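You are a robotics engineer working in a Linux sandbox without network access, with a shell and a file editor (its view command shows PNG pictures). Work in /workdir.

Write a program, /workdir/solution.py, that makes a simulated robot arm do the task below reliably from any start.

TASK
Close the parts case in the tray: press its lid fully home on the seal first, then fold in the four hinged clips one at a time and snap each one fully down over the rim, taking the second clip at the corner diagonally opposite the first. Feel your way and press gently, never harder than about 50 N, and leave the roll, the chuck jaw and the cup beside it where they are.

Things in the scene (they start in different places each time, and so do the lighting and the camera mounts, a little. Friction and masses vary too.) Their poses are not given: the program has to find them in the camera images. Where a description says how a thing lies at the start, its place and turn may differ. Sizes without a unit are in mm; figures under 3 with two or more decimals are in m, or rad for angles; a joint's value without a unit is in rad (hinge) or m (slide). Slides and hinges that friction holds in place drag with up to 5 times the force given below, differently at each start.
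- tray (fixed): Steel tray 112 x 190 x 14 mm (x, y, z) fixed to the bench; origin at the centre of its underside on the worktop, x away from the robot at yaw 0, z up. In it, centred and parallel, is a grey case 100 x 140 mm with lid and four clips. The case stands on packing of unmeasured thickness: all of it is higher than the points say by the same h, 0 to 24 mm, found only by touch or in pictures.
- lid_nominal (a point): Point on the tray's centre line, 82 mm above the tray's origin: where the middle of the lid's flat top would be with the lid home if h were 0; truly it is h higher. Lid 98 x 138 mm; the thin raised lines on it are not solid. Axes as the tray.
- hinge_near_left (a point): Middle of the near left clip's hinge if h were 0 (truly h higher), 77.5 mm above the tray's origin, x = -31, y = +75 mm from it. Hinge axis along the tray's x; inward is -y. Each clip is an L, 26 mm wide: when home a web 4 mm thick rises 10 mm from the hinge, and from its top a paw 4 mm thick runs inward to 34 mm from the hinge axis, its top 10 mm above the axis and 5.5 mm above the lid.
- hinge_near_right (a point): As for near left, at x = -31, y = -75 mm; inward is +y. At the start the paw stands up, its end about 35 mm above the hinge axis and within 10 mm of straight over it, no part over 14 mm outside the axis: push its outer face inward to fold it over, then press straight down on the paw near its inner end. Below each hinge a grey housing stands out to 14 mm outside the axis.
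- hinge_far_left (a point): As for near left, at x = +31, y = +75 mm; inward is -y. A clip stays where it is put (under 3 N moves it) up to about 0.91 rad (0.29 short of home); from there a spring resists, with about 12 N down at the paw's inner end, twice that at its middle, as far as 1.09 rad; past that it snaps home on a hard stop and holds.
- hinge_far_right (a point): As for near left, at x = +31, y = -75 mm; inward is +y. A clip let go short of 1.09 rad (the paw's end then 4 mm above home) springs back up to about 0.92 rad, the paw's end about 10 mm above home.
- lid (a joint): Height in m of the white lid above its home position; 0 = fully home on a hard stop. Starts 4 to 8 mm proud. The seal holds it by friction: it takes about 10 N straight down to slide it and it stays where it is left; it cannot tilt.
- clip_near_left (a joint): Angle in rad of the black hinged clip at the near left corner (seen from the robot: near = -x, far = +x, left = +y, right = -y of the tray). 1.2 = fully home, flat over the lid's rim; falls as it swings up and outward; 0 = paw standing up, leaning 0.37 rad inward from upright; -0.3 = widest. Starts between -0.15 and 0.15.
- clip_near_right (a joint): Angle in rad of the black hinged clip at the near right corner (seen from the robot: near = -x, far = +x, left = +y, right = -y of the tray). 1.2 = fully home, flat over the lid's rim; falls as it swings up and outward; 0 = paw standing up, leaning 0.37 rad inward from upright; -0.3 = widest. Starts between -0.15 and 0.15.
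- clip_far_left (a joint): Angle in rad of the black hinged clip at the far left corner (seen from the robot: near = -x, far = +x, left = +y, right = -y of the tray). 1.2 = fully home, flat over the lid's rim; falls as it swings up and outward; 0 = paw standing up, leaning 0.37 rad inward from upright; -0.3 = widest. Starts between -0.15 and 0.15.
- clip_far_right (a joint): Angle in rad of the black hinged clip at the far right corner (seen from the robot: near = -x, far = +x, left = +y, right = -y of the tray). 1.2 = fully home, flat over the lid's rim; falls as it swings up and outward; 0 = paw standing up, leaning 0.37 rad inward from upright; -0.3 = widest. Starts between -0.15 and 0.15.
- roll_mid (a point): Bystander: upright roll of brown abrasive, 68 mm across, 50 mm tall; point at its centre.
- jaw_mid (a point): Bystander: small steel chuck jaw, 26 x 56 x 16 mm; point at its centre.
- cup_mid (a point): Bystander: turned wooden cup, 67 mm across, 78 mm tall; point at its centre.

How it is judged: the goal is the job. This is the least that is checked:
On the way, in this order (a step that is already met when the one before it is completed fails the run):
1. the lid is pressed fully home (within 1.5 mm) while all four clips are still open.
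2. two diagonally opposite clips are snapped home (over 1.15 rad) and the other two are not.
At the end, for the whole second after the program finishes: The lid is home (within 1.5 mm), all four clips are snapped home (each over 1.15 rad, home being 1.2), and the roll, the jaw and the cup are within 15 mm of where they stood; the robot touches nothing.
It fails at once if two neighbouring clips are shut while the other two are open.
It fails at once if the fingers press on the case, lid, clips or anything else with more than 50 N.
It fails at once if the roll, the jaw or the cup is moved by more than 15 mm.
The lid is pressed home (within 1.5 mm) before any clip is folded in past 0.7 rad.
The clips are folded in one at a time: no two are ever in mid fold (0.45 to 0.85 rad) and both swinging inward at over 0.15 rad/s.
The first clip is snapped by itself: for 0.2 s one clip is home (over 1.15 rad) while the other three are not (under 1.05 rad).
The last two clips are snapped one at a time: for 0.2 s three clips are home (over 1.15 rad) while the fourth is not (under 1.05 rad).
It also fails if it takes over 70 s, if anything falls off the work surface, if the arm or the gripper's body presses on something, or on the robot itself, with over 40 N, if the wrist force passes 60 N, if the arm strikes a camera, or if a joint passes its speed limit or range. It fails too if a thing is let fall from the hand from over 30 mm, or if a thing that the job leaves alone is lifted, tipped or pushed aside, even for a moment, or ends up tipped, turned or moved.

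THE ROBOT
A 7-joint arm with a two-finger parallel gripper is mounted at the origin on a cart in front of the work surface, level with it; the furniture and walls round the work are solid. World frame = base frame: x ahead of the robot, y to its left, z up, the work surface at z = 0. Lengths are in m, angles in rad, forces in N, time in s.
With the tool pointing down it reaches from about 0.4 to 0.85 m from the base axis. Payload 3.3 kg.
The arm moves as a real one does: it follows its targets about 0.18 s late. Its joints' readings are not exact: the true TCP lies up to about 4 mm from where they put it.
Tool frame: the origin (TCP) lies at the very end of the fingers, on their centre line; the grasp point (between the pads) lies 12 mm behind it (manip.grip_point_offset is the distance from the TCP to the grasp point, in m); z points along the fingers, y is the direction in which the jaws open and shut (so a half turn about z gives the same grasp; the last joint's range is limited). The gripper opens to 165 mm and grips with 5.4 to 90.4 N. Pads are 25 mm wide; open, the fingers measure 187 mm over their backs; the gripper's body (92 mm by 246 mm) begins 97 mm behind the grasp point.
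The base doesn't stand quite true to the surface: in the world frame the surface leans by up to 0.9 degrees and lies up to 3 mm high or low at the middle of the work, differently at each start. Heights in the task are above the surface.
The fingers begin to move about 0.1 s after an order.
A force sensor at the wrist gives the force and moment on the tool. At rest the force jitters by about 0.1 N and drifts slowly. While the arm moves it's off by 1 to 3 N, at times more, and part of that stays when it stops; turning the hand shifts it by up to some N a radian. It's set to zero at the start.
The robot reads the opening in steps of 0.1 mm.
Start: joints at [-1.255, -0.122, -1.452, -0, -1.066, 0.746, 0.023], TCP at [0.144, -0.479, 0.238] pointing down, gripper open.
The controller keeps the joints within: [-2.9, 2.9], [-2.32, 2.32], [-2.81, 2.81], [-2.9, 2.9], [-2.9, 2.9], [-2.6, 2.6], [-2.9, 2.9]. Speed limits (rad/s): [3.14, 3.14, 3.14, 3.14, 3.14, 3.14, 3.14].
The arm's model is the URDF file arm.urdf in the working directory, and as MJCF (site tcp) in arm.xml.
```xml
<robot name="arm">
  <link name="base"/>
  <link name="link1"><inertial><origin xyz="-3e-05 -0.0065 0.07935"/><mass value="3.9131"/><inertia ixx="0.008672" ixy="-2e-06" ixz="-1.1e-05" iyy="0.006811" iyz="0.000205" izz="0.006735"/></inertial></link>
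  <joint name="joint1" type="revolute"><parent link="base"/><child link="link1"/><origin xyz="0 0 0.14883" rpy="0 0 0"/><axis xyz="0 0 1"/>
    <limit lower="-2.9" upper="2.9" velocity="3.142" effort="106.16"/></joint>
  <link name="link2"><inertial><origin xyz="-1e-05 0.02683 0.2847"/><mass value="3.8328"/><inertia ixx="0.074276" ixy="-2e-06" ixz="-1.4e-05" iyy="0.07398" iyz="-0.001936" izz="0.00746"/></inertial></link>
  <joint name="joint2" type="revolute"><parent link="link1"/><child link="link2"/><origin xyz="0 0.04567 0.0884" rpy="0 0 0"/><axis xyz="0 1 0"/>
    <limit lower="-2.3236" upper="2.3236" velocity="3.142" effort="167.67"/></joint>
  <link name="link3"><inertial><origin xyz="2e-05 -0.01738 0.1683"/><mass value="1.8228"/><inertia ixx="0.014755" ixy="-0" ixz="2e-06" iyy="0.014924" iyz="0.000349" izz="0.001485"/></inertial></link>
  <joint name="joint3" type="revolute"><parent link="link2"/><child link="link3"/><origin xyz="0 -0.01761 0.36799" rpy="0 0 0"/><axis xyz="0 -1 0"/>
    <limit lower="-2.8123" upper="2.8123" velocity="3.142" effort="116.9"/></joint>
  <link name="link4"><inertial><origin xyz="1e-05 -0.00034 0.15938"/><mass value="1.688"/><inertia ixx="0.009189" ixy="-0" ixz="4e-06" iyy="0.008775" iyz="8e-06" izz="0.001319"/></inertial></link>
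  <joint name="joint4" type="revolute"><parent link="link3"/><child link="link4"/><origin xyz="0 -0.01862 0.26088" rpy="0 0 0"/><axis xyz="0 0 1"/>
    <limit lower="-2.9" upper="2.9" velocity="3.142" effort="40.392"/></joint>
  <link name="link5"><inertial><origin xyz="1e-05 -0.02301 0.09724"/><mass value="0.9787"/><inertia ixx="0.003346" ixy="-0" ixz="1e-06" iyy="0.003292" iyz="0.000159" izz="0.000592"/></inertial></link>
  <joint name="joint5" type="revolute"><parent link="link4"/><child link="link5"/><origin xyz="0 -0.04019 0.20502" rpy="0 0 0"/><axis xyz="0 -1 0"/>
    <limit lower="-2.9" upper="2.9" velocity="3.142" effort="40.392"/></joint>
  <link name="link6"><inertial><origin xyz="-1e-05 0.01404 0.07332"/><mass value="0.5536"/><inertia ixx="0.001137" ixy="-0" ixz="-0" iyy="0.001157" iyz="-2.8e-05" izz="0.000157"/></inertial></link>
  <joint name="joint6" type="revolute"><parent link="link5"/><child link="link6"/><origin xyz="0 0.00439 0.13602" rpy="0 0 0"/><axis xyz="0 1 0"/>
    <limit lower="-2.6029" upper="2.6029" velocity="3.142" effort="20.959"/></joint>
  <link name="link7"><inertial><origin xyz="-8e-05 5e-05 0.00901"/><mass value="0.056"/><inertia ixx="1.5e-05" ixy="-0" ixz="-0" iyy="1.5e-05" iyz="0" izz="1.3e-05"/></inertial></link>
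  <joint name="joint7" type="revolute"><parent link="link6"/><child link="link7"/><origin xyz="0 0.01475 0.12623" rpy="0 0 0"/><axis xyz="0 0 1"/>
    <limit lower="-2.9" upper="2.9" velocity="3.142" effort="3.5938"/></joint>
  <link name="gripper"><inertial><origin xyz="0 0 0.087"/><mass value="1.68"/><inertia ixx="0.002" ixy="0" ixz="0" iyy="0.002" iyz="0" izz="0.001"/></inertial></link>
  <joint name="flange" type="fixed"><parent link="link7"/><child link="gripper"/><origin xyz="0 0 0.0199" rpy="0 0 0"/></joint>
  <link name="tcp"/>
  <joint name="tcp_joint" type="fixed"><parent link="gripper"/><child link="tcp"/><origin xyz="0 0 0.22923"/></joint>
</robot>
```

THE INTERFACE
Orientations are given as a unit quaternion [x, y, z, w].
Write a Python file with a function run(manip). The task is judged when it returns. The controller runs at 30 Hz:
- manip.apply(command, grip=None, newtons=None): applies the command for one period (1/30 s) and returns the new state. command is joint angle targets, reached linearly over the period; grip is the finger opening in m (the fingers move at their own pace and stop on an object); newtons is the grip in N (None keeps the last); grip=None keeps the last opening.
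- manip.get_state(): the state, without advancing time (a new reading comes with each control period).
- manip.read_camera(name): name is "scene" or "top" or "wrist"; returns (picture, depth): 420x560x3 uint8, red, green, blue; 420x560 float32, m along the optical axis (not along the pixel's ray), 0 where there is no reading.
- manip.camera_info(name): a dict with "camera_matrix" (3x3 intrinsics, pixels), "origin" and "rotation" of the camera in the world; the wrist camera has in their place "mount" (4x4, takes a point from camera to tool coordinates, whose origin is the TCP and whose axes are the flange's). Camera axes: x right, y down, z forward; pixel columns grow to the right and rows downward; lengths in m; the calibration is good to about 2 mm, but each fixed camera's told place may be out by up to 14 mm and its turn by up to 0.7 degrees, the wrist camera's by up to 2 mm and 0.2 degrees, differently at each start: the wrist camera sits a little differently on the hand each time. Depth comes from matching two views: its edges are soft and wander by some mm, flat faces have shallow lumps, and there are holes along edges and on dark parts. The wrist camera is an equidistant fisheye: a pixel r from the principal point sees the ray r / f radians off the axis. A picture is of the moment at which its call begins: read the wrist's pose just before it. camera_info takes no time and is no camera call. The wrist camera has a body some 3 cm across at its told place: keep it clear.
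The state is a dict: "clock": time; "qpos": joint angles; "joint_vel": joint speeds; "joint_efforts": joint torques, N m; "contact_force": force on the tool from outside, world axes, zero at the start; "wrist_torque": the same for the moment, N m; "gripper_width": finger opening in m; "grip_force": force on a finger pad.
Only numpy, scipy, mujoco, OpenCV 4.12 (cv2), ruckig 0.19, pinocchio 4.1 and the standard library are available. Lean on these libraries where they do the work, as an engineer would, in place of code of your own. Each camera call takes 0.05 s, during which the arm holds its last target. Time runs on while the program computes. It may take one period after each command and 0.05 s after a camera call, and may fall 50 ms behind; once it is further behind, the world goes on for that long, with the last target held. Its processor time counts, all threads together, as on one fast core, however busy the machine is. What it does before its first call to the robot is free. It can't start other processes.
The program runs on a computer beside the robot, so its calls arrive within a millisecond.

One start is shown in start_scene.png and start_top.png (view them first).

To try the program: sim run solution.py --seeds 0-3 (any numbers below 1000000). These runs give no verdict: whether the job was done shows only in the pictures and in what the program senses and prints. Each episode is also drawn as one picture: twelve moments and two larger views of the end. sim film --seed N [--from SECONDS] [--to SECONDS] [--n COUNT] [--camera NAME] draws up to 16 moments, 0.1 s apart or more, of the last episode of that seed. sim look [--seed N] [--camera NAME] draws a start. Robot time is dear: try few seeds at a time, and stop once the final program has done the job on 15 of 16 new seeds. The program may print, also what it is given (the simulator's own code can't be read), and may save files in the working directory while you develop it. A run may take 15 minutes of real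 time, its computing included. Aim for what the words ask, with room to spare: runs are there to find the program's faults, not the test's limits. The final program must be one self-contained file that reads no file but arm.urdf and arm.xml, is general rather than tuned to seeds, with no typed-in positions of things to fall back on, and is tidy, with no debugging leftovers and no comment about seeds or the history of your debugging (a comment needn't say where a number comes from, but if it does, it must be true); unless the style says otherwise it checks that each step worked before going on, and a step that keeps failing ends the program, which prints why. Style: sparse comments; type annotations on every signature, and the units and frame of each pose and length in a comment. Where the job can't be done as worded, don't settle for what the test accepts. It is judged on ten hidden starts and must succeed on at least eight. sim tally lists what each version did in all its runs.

View /workdir/start_scene.png

View /workdir/start_top.png

```bash
cd /workdir; ls -la; cat arm.xml; sim --help; nproc
```

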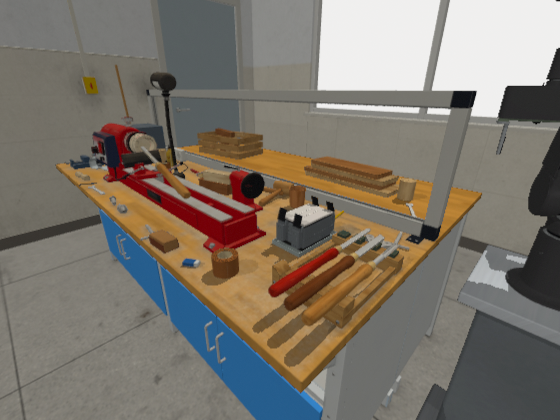

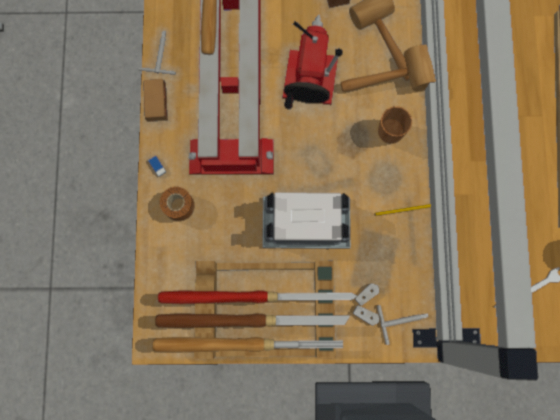

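```text
total 576
drwxr-xr-x  3 agent agent   4096 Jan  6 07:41 .
drwxr-xr-x 23 root  root    4096 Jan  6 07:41 ..
-rw-r--r--  1 agent agent   3474 Jan  1  1970 arm.urdf
-rw-r--r--  1 agent agent   2413 Jan  1  1970 arm.xml
drwxr-xr-x  2 agent agent   4096 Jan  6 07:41 pics
-rw-r--r--  1 agent agent 292006 Jan  1  1970 start_scene.png
-rw-r--r--  1 agent agent 274171 Jan  1  1970 start_top.png
<mujoco model="arm">
  <compiler angle="radian" eulerseq="XYZ"/>
  <worldbody>
    <body name="link1" pos="0 0 0.14883" euler="0 0 0">
      <joint name="joint1" axis="0 0 1" range="-2.9 2.9" armature="0.672"/>
      <inertial pos="-3e-05 -0.0065 0.07935" mass="3.9131" fullinertia="0.008672 0.006811 0.006735 -2e-06 -1.1e-05 0.000205"/>
      <body name="link2" pos="0 0.04567 0.0884" euler="0 0 0">
        <joint name="joint2" axis="0 1 0" range="-2.3236 2.3236" armature="1.05"/>
        <inertial pos="-1e-05 0.02683 0.2847" mass="3.8328" fullinertia="0.074276 0.07398 0.00746 -2e-06 -1.4e-05 -0.001936"/>
        <body name="link3" pos="0 -0.01761 0.36799" euler="0 0 0">
          <joint name="joint3" axis="0 -1 0" range="-2.8123 2.8123" armature="0.514"/>
          <inertial pos="2e-05 -0.01738 0.1683" mass="1.8228" fullinertia="0.014755 0.014924 0.001485 -0 2e-06 0.000349"/>
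          <body name="link4" pos="0 -0.01862 0.26088" euler="0 0 0">
            <joint name="joint4" axis="0 0 1" range="-2.9 2.9" armature="0.079"/>
            <inertial pos="1e-05 -0.00034 0.15938" mass="1.688" fullinertia="0.009189 0.008775 0.001319 -0 4e-06 8e-06"/>
            <body name="link5" pos="0 -0.04019 0.20502" euler="0 0 0">
              <joint name="joint5" axis="0 -1 0" range="-2.9 2.9" armature="0.0869"/>
              <inertial pos="1e-05 -0.02301 0.09724" mass="0.9787" fullinertia="0.003346 0.003292 0.000592 -0 1e-06 0.000159"/>
              <body name="link6" pos="0 0.00439 0.13602" euler="0 0 0">
                <joint name="joint6" axis="0 1 0" range="-2.6029 2.6029" armature="0.0418"/>
                <inertial pos="-1e-05 0.01404 0.07332" mass="0.5536" fullinertia="0.001137 0.001157 0.000157 -0 -0 -2.8e-05"/>
                <body name="link7" pos="0 0.01475 0.12623" euler="0 0 0">
                  <joint name="joint7" axis="0 0 1" range="-2.9 2.9" armature="0.0065"/>
                  <inertial pos="-8e-05 5e-05 0.00901" mass="0.056" fullinertia="1.5e-05 1.5e-05 1.3e-05 -0 -0 0"/>
                  <body name="gripper" pos="0 0 0.0199" euler="0 0 0">
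                    <inertial pos="0 0 0.087" mass="1.68" diaginertia="0.002 0.002 0.001"/>
                    <site name="tcp" pos="0 0 0.22923"/>
                  </body>
                </body>
              </body>
            </body>
          </body>
        </body>
      </body>
    </body>
  </worldbody>
</mujoco>usage: sim [-h] {run,look,film,tally} ...

positional arguments:
  {run,look,film,tally}

options:
  -h, --help            show this help message and exit
4
```

```bash
cd /workdir; sim run --help; sim look --help; sim film --help; ls pics; for s in 1 2 3; do sim look --seed $s; done; ls pics; python3 -c "import matplotlib; print('mpl')"; which python3 python
```

```text
usage: sim run [-h] [--seeds SEEDS] [--film] program

positional arguments:
  program

options:
  -h, --help     show this help message and exit
  --seeds SEEDS
  --film
usage: sim look [-h] [--seed SEED] [--camera CAMERA]

options:
  -h, --help       show this help message and exit
  --seed SEED
  --camera CAMERA
usage: sim film [-h] [--seed SEED] [--from START] [--to STOP] [--n N]
                [--camera CAMERA]

options:
  -h, --help       show this help message and exit
  --seed SEED
  --from START
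  --to STOP
  --n N
  --camera CAMERA
picture: /workdir/pics/look_1.png
picture: /workdir/pics/look_2.png
picture: /workdir/pics/look_3.png
look_1.png
look_2.png
look_3.png
/bin/python3
/bin/python
Traceback (most recent call last):
  File "<string>", line 1, in <module>
    import matplotlib; print('mpl')
    ^^^^^^^^^^^^^^^^^
ModuleNotFoundError: No module named 'matplotlib'
```

```bash
cd /workdir; mkdir -p dev; cat > dev/cap0.py <<'E'
import numpy as np, pickle, time
def run(manip):
    d={'state':manip.get_state()}
    for n in ('scene','top','wrist'):
        d[n]=(manip.read_camera(n),manip.camera_info(n))
    print(d['state']); print([ (n,d[n][1]) for n in ('scene','top','wrist')]); print([a for a in dir(manip) if a[0]!='_'], manip.grip_point_offset)
    pickle.dump(d,open('/workdir/dev/c0_%d.pkl'%int(time.time()*1000),'wb'))
E
sim run dev/cap0.py --seeds 0-3; ls dev pics
```

View /workdir/pics/look_1.png

View /workdir/pics/look_2.png

```text
seed 0: ran (1.45 s)
  peaks (forces smoothed over 0.04 s; joint_speed as a share of its limit): {'wrist_N': 0.02, 'joint_speed': 0.0}
  printed:
    {'clock': 0.0, 'qpos': array([-1.2530718 , -0.12015693, -1.45201105,  0.00175905, -1.06710147,
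            0.74490138,  0.02311689]), 'joint_vel': array([-1.61456834e-03, -6.19766860e-04, -7.55786121e-04,  5.82534896e-05,
            1.22223017e-03,  6.62619596e-03,  1.86610752e-04]), 'joint_efforts': array([-7.10385683e-02, -2.22141176e+01,  3.08778211e+01, -1.16083668e+00,
            2.52031550e+00,  3.47273490e-02,  7.29956130e-03]), 'contact_force': array([0., 0., 0.]), 'wrist_torque': array([-0.001766  , -0.00114232, -0.00265635]), 'grip_force': 0.0, 'gripper_width': 0.16524}
    [('scene', {'camera_matrix': array([[278.67941254,   0.        , 278.65271328],
           [  0.        , 278.67941254, 211.05686848],
           [  0.        ,   0.        ,   1.        ]]), 'origin': array([0.07702307, 0.82657506, 0.43584142]), 'rotation': array([-0.28974598,  0.79127532, -0.49913579,  0.2019755 ])}), ('top', {'camera_matrix': array([[643.54998023,   0.        , 277.40211196],
           [  0.        , 643.54998023, 204.3108717 ],
           [  0.        ,   0.        ,   1.        ]]), 'origin': array([0.39105666, 0.29374911, 1.38608537]), 'rotation': array([-0.70300747,  0.70560477, -0.06057945,  0.06505791])}), ('wrist', {'camera_matrix': array([[325.1922621 ,   0.        , 277.27533529],
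           [  0.        , 325.1922621 , 209.17993638],
           [  0.        ,   0.        ,   1.        ]]), 'mount': array([[-1.95766530e-04,  9.77099672e-01,  2.12782029e-01,
            -6.83992829e-02],
           [-9.99999541e-01, -3.90748690e-04,  8.74293644e-04,
            -4.51465963e-04],
           [ 9.37416332e-04, -2.12781761e-01,  9.77099301e-01,
            -2.09022048e-01],
           [ 0.00000000e+00,  0.00000000e+00,  0.00000000e+00,
             1.00000000e+00]])})]
    ['Unreachable', 'apply', 'camera_info', 'get_state', 'grip_point_offset', 'read_camera'] 0.0115
seed 1: ran (1.45 s)
  peaks (forces smoothed over 0.04 s; joint_speed as a share of its limit): {'wrist_N': 0.09, 'joint_speed': 0.0}
  printed:
    {'clock': 0.0, 'qpos': array([-1.25472009, -0.12010506, -1.45447731,  0.00173496, -1.06710456,
            0.7438655 ,  0.02462582]), 'joint_vel': array([-0.00131901,  0.0007777 ,  0.00131413,  0.00136806,  0.00053655,
            0.0007564 ,  0.0007099 ]), 'joint_efforts': array([ 2.03782515e+00, -2.24375135e+01,  2.65646157e+01, -1.05565744e+00,
            2.48948569e+00,  9.60221571e-02,  2.01183996e-02]), 'contact_force': array([0., 0., 0.]), 'wrist_torque': array([ 0.00262131, -0.00599744,  0.0017744 ]), 'grip_force': 0.0, 'gripper_width': 0.16524}
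    [('scene', {'camera_matrix': array([[278.67941254,   0.        , 278.65271328],
           [  0.        , 278.67941254, 211.05686848],
           [  0.        ,   0.        ,   1.        ]]), 'origin': array([0.10183536, 0.85126545, 0.42925842]), 'rotation': array([-0.31771041,  0.78122969, -0.49811482,  0.20154872])}), ('top', {'camera_matrix': array([[643.54998023,   0.        , 277.40211196],
           [  0.        , 643.54998023, 204.3108717 ],
           [  0.        ,   0.        ,   1.        ]]), 'origin': array([0.39763856, 0.29877818, 1.37501951]), 'rotation': array([-0.69864842,  0.7119415 , -0.0504717 ,  0.04982257])}), ('wrist', {'camera_matrix': array([[325.1922621 ,   0.        , 277.27533529],
           [  0.        , 325.1922621 , 209.17993638],
           [  0.        ,   0.        ,   1.        ]]), 'mount': array([[-1.95766530e-04,  9.77099672e-01,  2.12782029e-01,
            -6.83992794e-02],
           [-9.99999541e-01, -3.90748690e-04,  8.74293644e-04,
            -4.51159151e-04],
           [ 9.37416332e-04, -2.12781761e-01,  9.77099301e-01,
            -2.09023101e-01],
           [ 0.00000000e+00,  0.00000000e+00,  0.00000000e+00,
             1.00000000e+00]])})]
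    ['Unreachable', 'apply', 'camera_info', 'get_state', 'grip_point_offset', 'read_camera'] 0.0115
seed 2: ran (1.45 s)
  peaks (forces smoothed over 0.04 s; joint_speed as a share of its limit): {'wrist_N': 0.08, 'joint_speed': 0.0}
  printed:
    {'clock': 0.0, 'qpos': array([-1.25301546, -0.12013563, -1.45445515,  0.00175423, -1.06710014,
            0.74515305,  0.02160113]), 'joint_vel': array([ 0.00094835,  0.00138781,  0.00063855, -0.00114179,  0.00021701,
            0.00067192,  0.00013998]), 'joint_efforts': array([-1.50660422e-01, -2.21814046e+01,  2.65422498e+01, -1.18415920e+00,
            2.50918753e+00,  3.45521693e-02, -1.07107166e-03]), 'contact_force': array([0., 0., 0.]), 'wrist_torque': array([ 0.00066017,  0.00344414, -0.00187581]), 'grip_force': 0.0, 'gripper_width': 0.16524}
    [('scene', {'camera_matrix': array([[278.67941254,   0.        , 278.65271328],
           [  0.        , 278.67941254, 211.05686848],
           [  0.        ,   0.        ,   1.        ]]), 'origin': array([0.0685423 , 0.83185657, 0.43283744]), 'rotation': array([-0.30876578,  0.78669297, -0.4951619 ,  0.20147596])}), ('top', {'camera_matrix': array([[643.54998023,   0.        , 277.40211196],
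           [  0.        , 643.54998023, 204.3108717 ],
           [  0.        ,   0.        ,   1.        ]]), 'origin': array([0.37014427, 0.27162992, 1.40891514]), 'rotation': array([-0.69282446,  0.71542966, -0.05728298,  0.06980925])}), ('wrist', {'camera_matrix': array([[325.1922621 ,   0.        , 277.27533529],
           [  0.        , 325.1922621 , 209.17993638],
           [  0.        ,   0.        ,   1.        ]]), 'mount': array([[-1.95766530e-04,  9.77099672e-01,  2.12782029e-01,
            -6.83973470e-02],
           [-9.99999541e-01, -3.90748690e-04,  8.74293644e-04,
            -4.54850849e-04],
           [ 9.37416332e-04, -2.12781761e-01,  9.77099301e-01,
            -2.09026176e-01],
           [ 0.00000000e+00,  0.00000000e+00,  0.00000000e+00,
             1.00000000e+00]])})]
    ['Unreachable', 'apply', 'camera_info', 'get_state', 'grip_point_offset', 'read_camera'] 0.0115
seed 3: ran (1.45 s)
  peaks (forces smoothed over 0.04 s; joint_speed as a share of its limit): {'wrist_N': 0.09, 'joint_speed': 0.0}
  printed:
    {'clock': 0.0, 'qpos': array([-1.25299521, -0.12010369, -1.45449333,  0.00184324, -1.06708583,
            0.74385269,  0.02338787]), 'joint_vel': array([-6.20764884e-06,  1.58461333e-03, -1.53292544e-03, -6.73015263e-04,
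           -4.48432426e-04, -7.57078030e-04,  1.26704343e-04]), 'joint_efforts': array([-3.85413863e-01, -2.25649819e+01,  2.65642184e+01, -1.31007019e+00,
            2.47366558e+00,  1.12781611e-01,  9.07980127e-03]), 'contact_force': array([0., 0., 0.]), 'wrist_torque': array([-0.0017446 , -0.00242531, -0.00370871]), 'grip_force': 0.0, 'gripper_width': 0.16524}
    [('scene', {'camera_matrix': array([[278.67941254,   0.        , 278.65271328],
           [  0.        , 278.67941254, 211.05686848],
           [  0.        ,   0.        ,   1.        ]]), 'origin': array([0.07544412, 0.84796868, 0.42615843]), 'rotation': array([-0.31881017,  0.7742722 , -0.50743484,  0.20340238])}), ('top', {'camera_matrix': array([[643.54998023,   0.        , 277.40211196],
           [  0.        , 643.54998023, 204.3108717 ],
           [  0.        ,   0.        ,   1.        ]]), 'origin': array([0.36732827, 0.28032323, 1.39761446]), 'rotation': array([-0.6999758 ,  0.70872428, -0.06091148,  0.06351037])}), ('wrist', {'camera_matrix': array([[325.1922621 ,   0.        , 277.27533529],
           [  0.        , 325.1922621 , 209.17993638],
           [  0.        ,   0.        ,   1.        ]]), 'mount': array([[-1.95766530e-04,  9.77099672e-01,  2.12782029e-01,
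            -6.83987162e-02],
           [-9.99999541e-01, -3.90748690e-04,  8.74293644e-04,
            -4.52702722e-04],
           [ 9.37416332e-04, -2.12781761e-01,  9.77099301e-01,
            -2.09022419e-01],
           [ 0.00000000e+00,  0.00000000e+00,  0.00000000e+00,
             1.00000000e+00]])})]
    ['Unreachable', 'apply', 'camera_info', 'get_state', 'grip_point_offset', 'read_camera'] 0.0115
4 run
dev:
c0_1799221637708.pkl
c0_1799221637865.pkl
c0_1799221637910.pkl
c0_1799221638577.pkl
cap0.py

pics:
look_1.png
look_2.png
look_3.png
```

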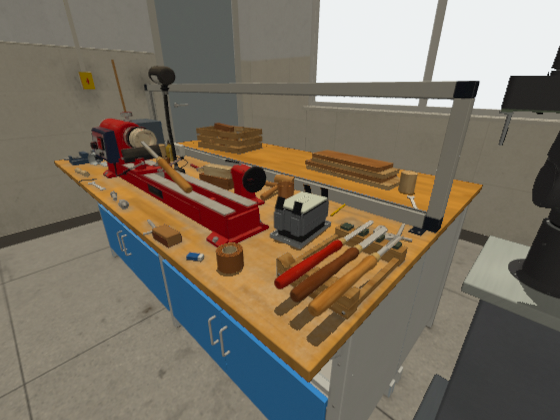

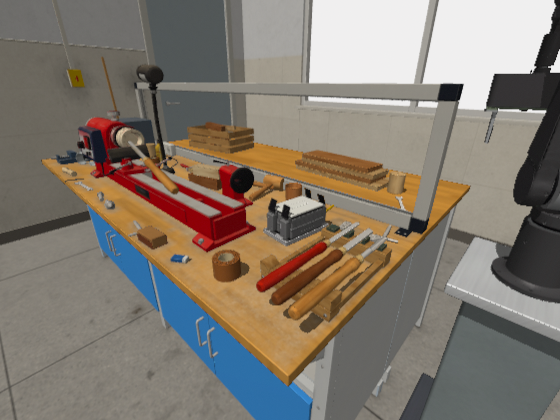

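```bash
cd /workdir; cat > dev/v0.py <<'E'
import numpy as np, pickle, glob, cv2
from scipy.spatial.transform import Rotation as R
def cloud(dep,info):
    K=info['camera_matrix']; v,u=np.mgrid[:420,:560]
    p=np.stack([(u-K[0,2])/K[0,0]*dep,(v-K[1,2])/K[1,1]*dep,dep],-1)
    return p@R.from_quat(info['rotation']).as_matrix().T+info['origin']
rows=[];crops=[]
for f in sorted(glob.glob('dev/c0_*')):
    d=pickle.load(open(f,'rb'))
    (im,dep),info=d['top']; P=cloud(dep,info)
    c=cv2.applyColorMap(np.clip(P[...,2]/0.2*255,0,255).astype(np.uint8),cv2.COLORMAP_JET); c[dep==0]=0
    crops.append(np.vstack([cv2.resize(x[130:310,210:410],None,fx=2.4,fy=2.4,interpolation=cv2.INTER_NEAREST) for x in (im[...,::-1],c)]))
    H=np.full((800,800),-1.)
    for n in('top','scene'):
        (im,dep),info=d[n]; P=cloud(dep,info)[dep>0]
        i=((1.3-P[:,0])/0.002).astype(int); j=((0.8-P[:,1])/0.002).astype(int); m=(i>=0)&(i<800)&(j>=0)&(j<800)
        np.maximum.at(H,(i[m],j[m]),P[m,2])
    c=cv2.applyColorMap(np.clip(H/0.6*255,0,255).astype(np.uint8),cv2.COLORMAP_JET); c[H<-.1]=0
    for x in np.arange(-.2,1.3,.2): cv2.line(c,(0,int((1.3-x)/.002)),(800,int((1.3-x)/.002)),(128,128,128)); cv2.putText(c,'%.1f'%x,(0,int((1.3-x)/.002)),0,.5,(255,255,255))
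    for x in np.arange(-.6,.8,.2): cv2.line(c,(int((.8-x)/.002),0),(int((.8-x)/.002),800),(128,128,128)); cv2.putText(c,'%.1f'%x,(int((.8-x)/.002),790),0,.5,(255,255,255))
    rows.append(c)
    for x0 in np.arange(.2,1.2,.1):
        h=H[int((1.3-x0-.1)/.002):int((1.3-x0)/.002)]
        if len(rows)==1: print(round(x0,1),[round(h[:,j:j+50].max(),2) for j in range(100,700,50)])
cv2.imwrite('dev/h.png',np.hstack(rows[:2])); cv2.imwrite('dev/c.png',np.hstack(crops))
cv2.imwrite('dev/w.png',d['wrist'][0][0][...,::-1])
E
python3 dev/v0.py | sed 's/np.float64//g'
```

View /workdir/dev/h.png

View /workdir/dev/c.png

View /workdir/dev/w.png

```text
0.2 [(0.07), (0.08), (0.06), (0.06), (0.06), (0.01), (0.45), (0.43), (0.08), (0.01), (0.46), (0.34)]
0.3 [(0.09), (0.09), (0.09), (0.08), (0.08), (0.02), (0.45), (0.43), (0.43), (0.43), (0.22), (0.19)]
0.4 [(0.08), (0.09), (0.08), (0.08), (0.07), (0.04), (0.45), (0.43), (0.44), (0.44), (0.07), (0.01)]
0.5 [(0.06), (0.06), (0.11), (0.12), (0.12), (0.02), (0.45), (0.43), (0.38), (0.08), (0.44), (0.44)]
0.6 [(0.06), (0.11), (0.12), (0.12), (0.12), (0.08), (0.45), (0.43), (0.18), (0.1), (0.37), (0.01)]
0.7 [(0.04), (0.12), (0.11), (0.14), (0.08), (0.08), (0.45), (0.43), (0.39), (0.38), (0.09), (-1.0)]
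0.8 [(0.05), (0.12), (0.11), (0.18), (0.17), (0.06), (0.46), (0.43), (0.43), (0.44), (0.44), (-1.0)]
0.9 [(0.03), (0.16), (0.12), (0.17), (0.17), (0.1), (0.44), (0.32), (0.2), (0.44), (0.44), (0.44)]
1.0 [(0.02), (0.18), (0.11), (0.08), (0.11), (0.11), (0.44), (0.06), (0.05), (0.08), (0.44), (0.38)]
1.1 [(0.04), (0.2), (0.11), (0.09), (0.1), (0.09), (0.44), (0.4), (0.4), (0.01), (0.01), (0.44)]
```

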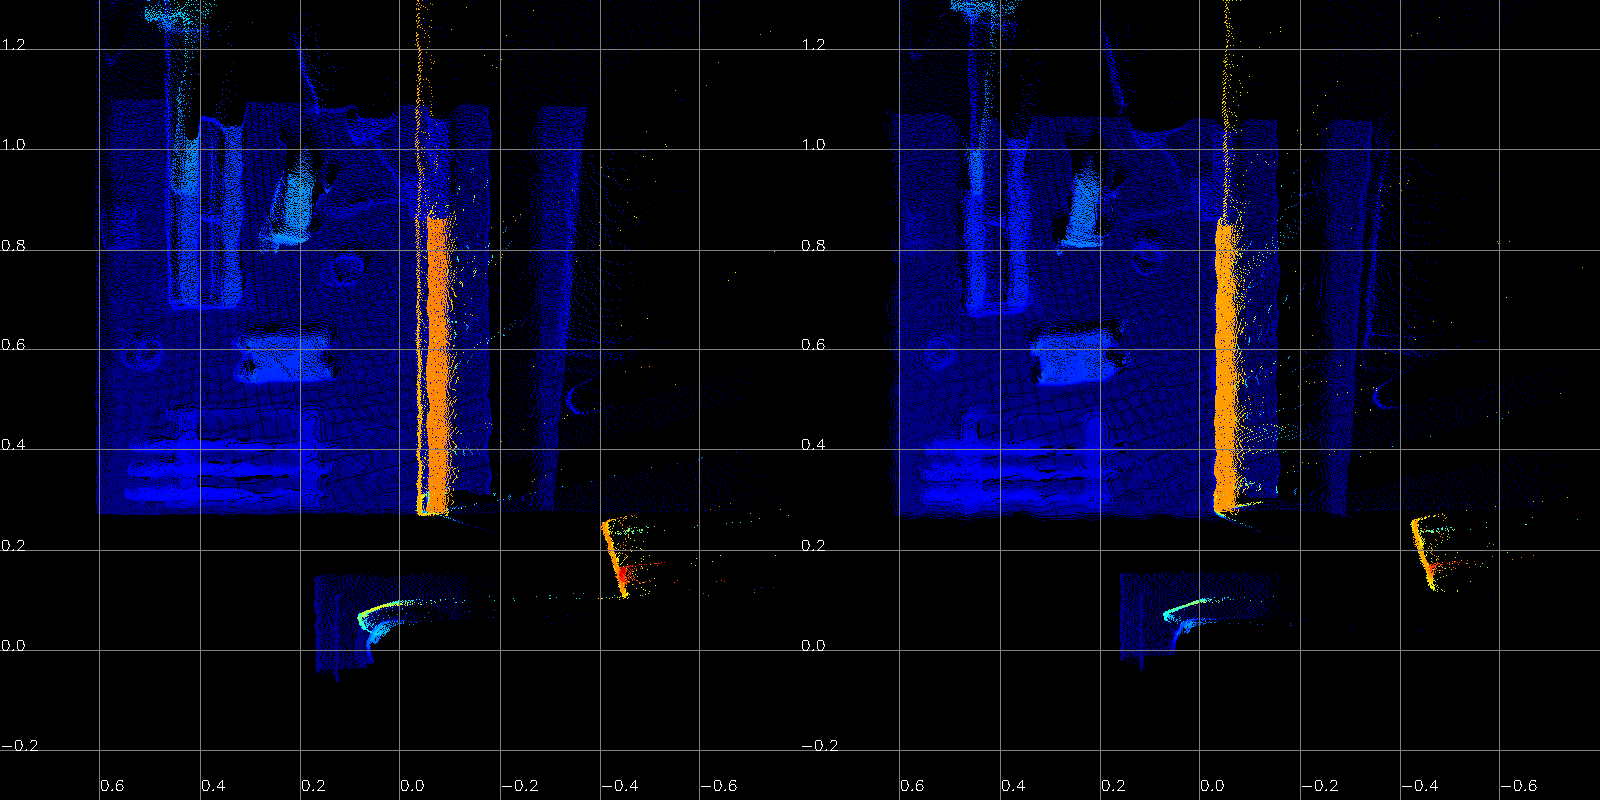

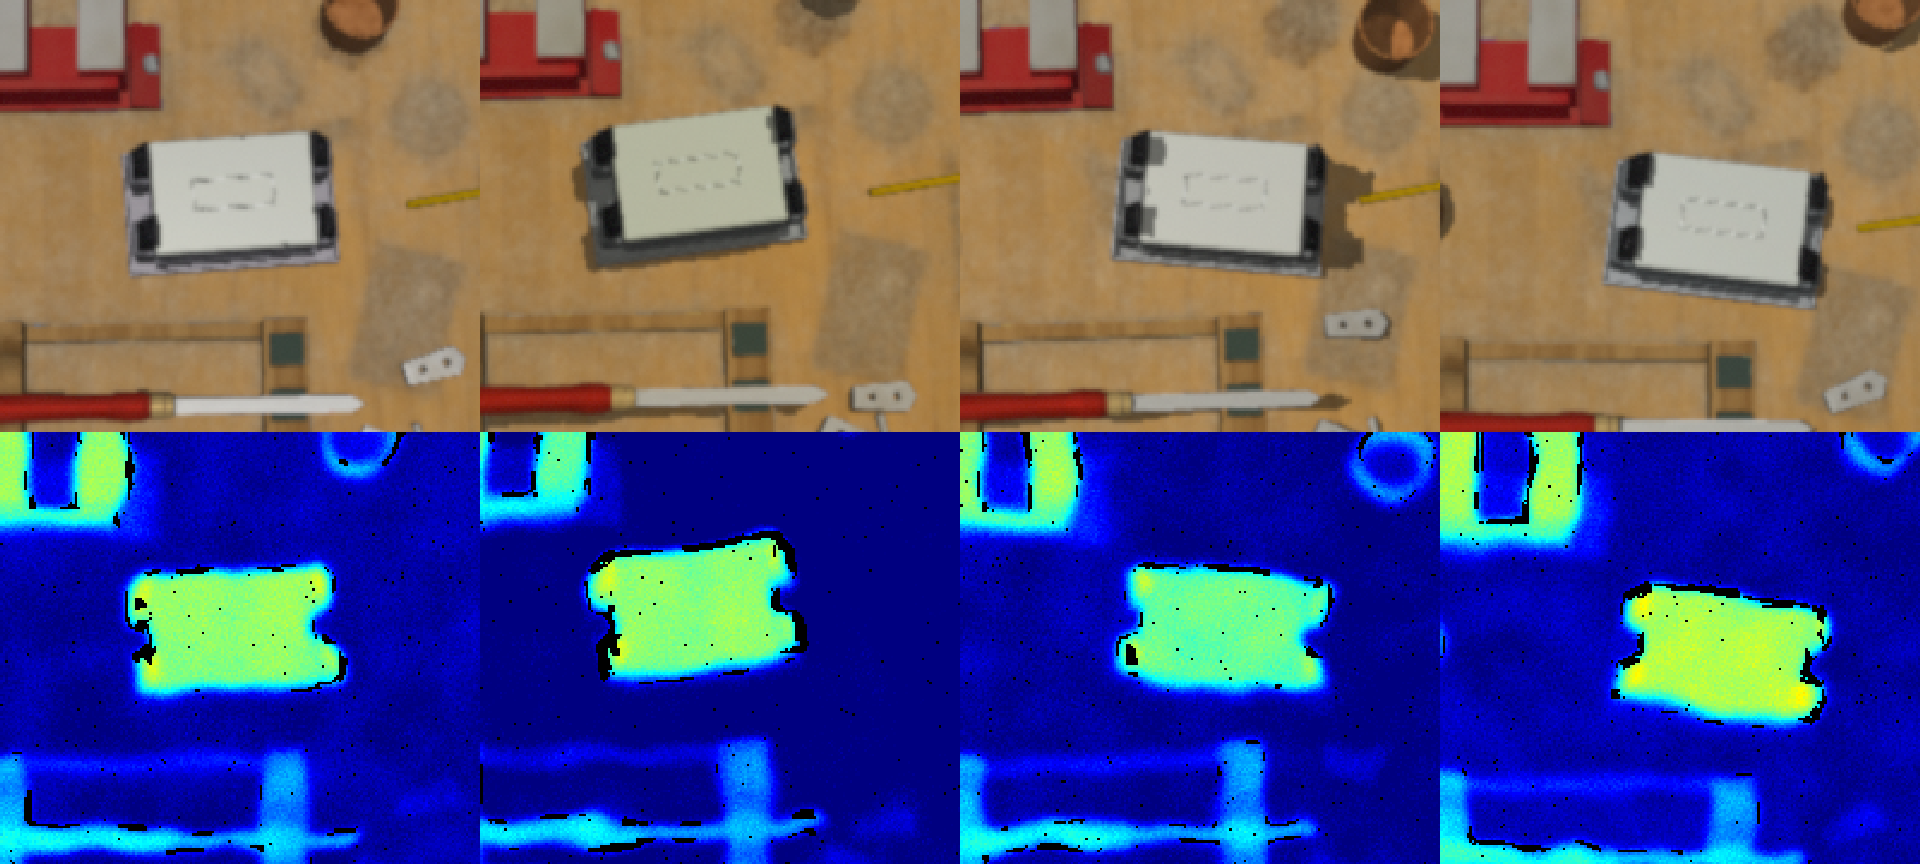

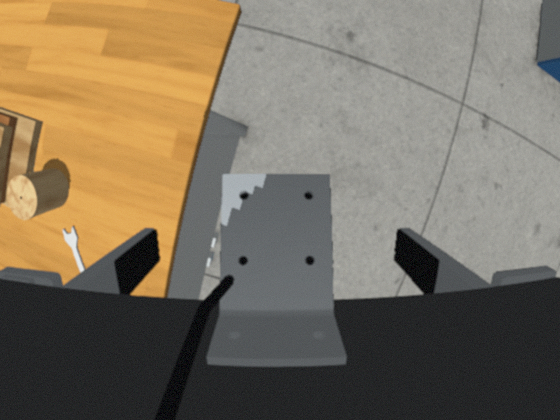

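```bash
cd /workdir; cat > dev/base.py <<'E'
from __future__ import annotations
import cv2, mujoco, numpy as np, pickle, time
from scipy.spatial.transform import Rotation
DT=1/30
def down(yaw):
    c,s=np.cos(yaw),np.sin(yaw)
    return np.array([[c,s,0],[s,-c,0],[0,0,-1.]])
class Arm:
    def __init__(self,manip):
        self.m=manip; self.model=mujoco.MjModel.from_xml_path('arm.xml'); self.data=mujoco.MjData(self.model)
        self.state=manip.get_state(); self.q=np.array(self.state['qpos']); self.p,R=self.fk(self.q); self.yaw=np.arctan2(R[1,0],R[0,0]); self.log=[]
    def fk(self,q):
        self.data.qpos[:]=q; mujoco.mj_kinematics(self.model,self.data)
        return self.data.site_xpos[0].copy(), self.data.site_xmat[0].reshape(3,3).copy()
    def ik(self,p,R):
        q=self.q.copy(); J=np.zeros((6,7))
        for i in range(10):
            pp,RR=self.fk(q); e=np.r_[p-pp,cv2.Rodrigues(R@RR.T)[0].ravel()]
            if np.abs(e).max()<1e-6: break
            mujoco.mj_comPos(self.model,self.data); mujoco.mj_jacSite(self.model,self.data,J[:3],J[3:],0)
            q+=J.T@np.linalg.solve(J@J.T+1e-6*np.eye(6),e)
        return q
    def step(self,p,yaw):
        self.q=self.ik(p,down(yaw)); self.p=np.array(p); self.yaw=yaw
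        self.state=s=self.m.apply(self.q,grip=0.,newtons=60.)
        self.log.append(np.r_[s['clock'],self.p,self.fk(s['qpos'])[0],s['contact_force'],s['wrist_torque'],s['qpos']])
    def path(self,f,T):
        n=int(np.ceil(T/DT))
        for i in range(1,n+1):
            u=i/n; self.step(*f(u**3*(10-15*u+6*u*u)))
    def line(self,p,T,yaw=None):
        p0,y0=self.p,self.yaw; yaw=y0 if yaw is None else yaw
        self.path(lambda s:(p0+s*(np.array(p)-p0),y0+s*(yaw-y0)),T)
    def hold(self,T): self.line(self.p,T)
def cloud(dep,info):
    K=info['camera_matrix']; v,u=np.mgrid[:420,:560]
    p=np.stack([(u-K[0,2])/K[0,0]*dep,(v-K[1,2])/K[1,1]*dep,dep],-1)
    return p@Rotation.from_quat(info['rotation']).as_matrix().T+info['origin']
def coarse(im,dep,info):
    P=cloud(dep,info); hsv=cv2.cvtColor(im,cv2.COLOR_RGB2HSV)
    m=((P[...,2]>.06)&(P[...,2]<.14)&(hsv[...,1]<70)&(hsv[...,2]>100)).astype(np.uint8)
    m=cv2.morphologyEx(m,cv2.MORPH_CLOSE,np.ones((3,3))); m=cv2.morphologyEx(m,cv2.MORPH_OPEN,np.ones((29,29)))
    n,l=cv2.connectedComponents(m); return np.median(P[l==1],0),n
E
cat > dev/e1_.py <<'E'
def run(manip):
    a=Arm(manip); d={}
    d['top']=(manip.read_camera('top'),manip.camera_info('top'))
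    c,n=coarse(*d['top'][0],d['top'][1]); print(c,n,a.yaw)
    a.line([a.p[0]*.9,a.p[1]*.9,.53],1.5)
    r=np.hypot(*a.p[:2]); a0=np.arctan2(a.p[1],a.p[0]); a1=np.arctan2(c[1],c[0]); y0=a.yaw
    y1=1.5*np.pi if y0>0 else -np.pi/2
    a.path(lambda s:(np.array([r*np.cos(a0+s*(a1-a0)),r*np.sin(a0+s*(a1-a0)),.53]),y0+s*(y1-y0)),2.5)
    d['w']=[]
    for dy,z,T in((-.115,.10,2),(-.0,.06,1)):
        a.line(c+[0,dy,z],T); a.hold(.5)
        d['w'].append((a.fk(manip.get_state()['qpos']),manip.read_camera('wrist'),manip.camera_info('wrist')))
    a.line(c+[0,0,.02],.8); a.hold(.4); f0=a.state['contact_force'][2]
    while a.state['clock']<30:
        f=a.state['contact_force'][2]-f0
        if f>38: break
        a.step(a.p-[0,0,(.005 if f<2 and a.state['clock']<12 else .002)*DT],a.yaw)
    a.hold(.5); a.line(a.p+[0,0,.004],2);a.line(a.p+[0,0,.05],1); d['log']=np.array(a.log)
    pickle.dump(d,open('/workdir/dev/e1_%d.pkl'%int(time.time()*1000),'wb'))
E
cat dev/base.py dev/e1_.py > dev/e1.py
cat > dev/off.py <<'E'
import sys; sys.path.insert(0,'dev')
from base import *
import glob
d=pickle.load(open(sorted(glob.glob('dev/c0*'))[0],'rb'))
exec(open('dev/e1_.py').read().replace("/workdir/dev/e1_","/tmp/e1_"))
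class M:
    s=dict(d['state'])
    def get_state(s): return s.s
    def read_camera(s,n): return d[n][0]
    def camera_info(s,n): return d[n][1]
    def apply(s,q,**k):
        if s.s['clock']<9 and round(s.s['clock']*30)%10==0: print(round(s.s['clock'],1),q.round(2),np.abs(q-s.s['qpos']).max().round(3)*30)
        s.s=dict(s.s,qpos=q,clock=s.s['clock']+DT); return s.s
run(M())
E
python3 dev/off.py
```

```text
[0.58478194 0.22590716 0.10309613] 2 1.8656478450490843
0.0 [-1.25 -0.12 -1.46  0.   -1.07  0.74  0.02] 0.12
0.3 [-1.25 -0.13 -1.41  0.   -1.08  0.78  0.02] 0.32999999999999996
0.7 [-1.25 -0.12 -1.2   0.   -1.12  0.94  0.03] 0.8099999999999999
1.0 [-1.25 -0.05 -0.92  0.   -1.12  1.16  0.03] 0.7799999999999999
1.3 [-1.25 -0.   -0.76  0.   -1.1   1.28  0.03] 0.15
1.7 [-1.24 -0.   -0.76  0.   -1.1   1.28  0.02] 0.09
2.0 [-1.14 -0.   -0.76  0.   -1.1   1.28 -0.06] 0.5399999999999999
2.3 [-0.87 -0.   -0.76  0.   -1.1   1.28 -0.25] 0.99
2.7 [-0.49 -0.   -0.76  0.   -1.1   1.28 -0.53] 1.23
3.0 [-0.09 -0.   -0.76  0.   -1.1   1.28 -0.82] 1.1099999999999999
3.3 [ 0.22 -0.   -0.76  0.   -1.1   1.28 -1.05] 0.72
3.7 [ 0.37 -0.   -0.76  0.   -1.1   1.28 -1.16] 0.24
4.0 [ 0.39 -0.   -0.76  0.   -1.1   1.28 -1.18] 0.0
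4.3 [ 0.38 -0.01 -0.8  -0.   -1.11  1.25 -1.19] 0.26999999999999996
4.7 [ 0.34 -0.03 -0.95 -0.   -1.1   1.12 -1.23] 0.5399999999999999
5.0 [ 0.28 -0.01 -1.13 -0.   -1.07  0.96 -1.29] 0.48
5.3 [ 0.23  0.05 -1.25 -0.   -1.01  0.83 -1.34] 0.26999999999999996
5.7 [ 0.21  0.1  -1.3  -0.   -0.97  0.77 -1.36] 0.09
6.0 [ 0.21  0.11 -1.3  -0.   -0.96  0.77 -1.36] 0.0
6.3 [ 0.21  0.11 -1.3  -0.   -0.96  0.77 -1.36] 0.0
6.7 [ 0.22  0.11 -1.3  -0.   -0.96  0.76 -1.35] 0.12
7.0 [ 0.31  0.15 -1.3  -0.   -0.94  0.75 -1.26] 0.32999999999999996
7.3 [ 0.38  0.19 -1.29  0.   -0.92  0.74 -1.19] 0.09
7.7 [ 0.39  0.19 -1.29  0.   -0.92  0.74 -1.18] 0.0
8.0 [ 0.39  0.19 -1.29  0.   -0.92  0.74 -1.18] 0.0
8.3 [ 0.39  0.2  -1.32  0.   -0.91  0.72 -1.18] 0.15
8.7 [ 0.39  0.2  -1.35  0.   -0.9   0.69 -1.18] 0.03
9.0 [ 0.39  0.2  -1.35  0.   -0.9   0.69 -1.18] 0.0
```

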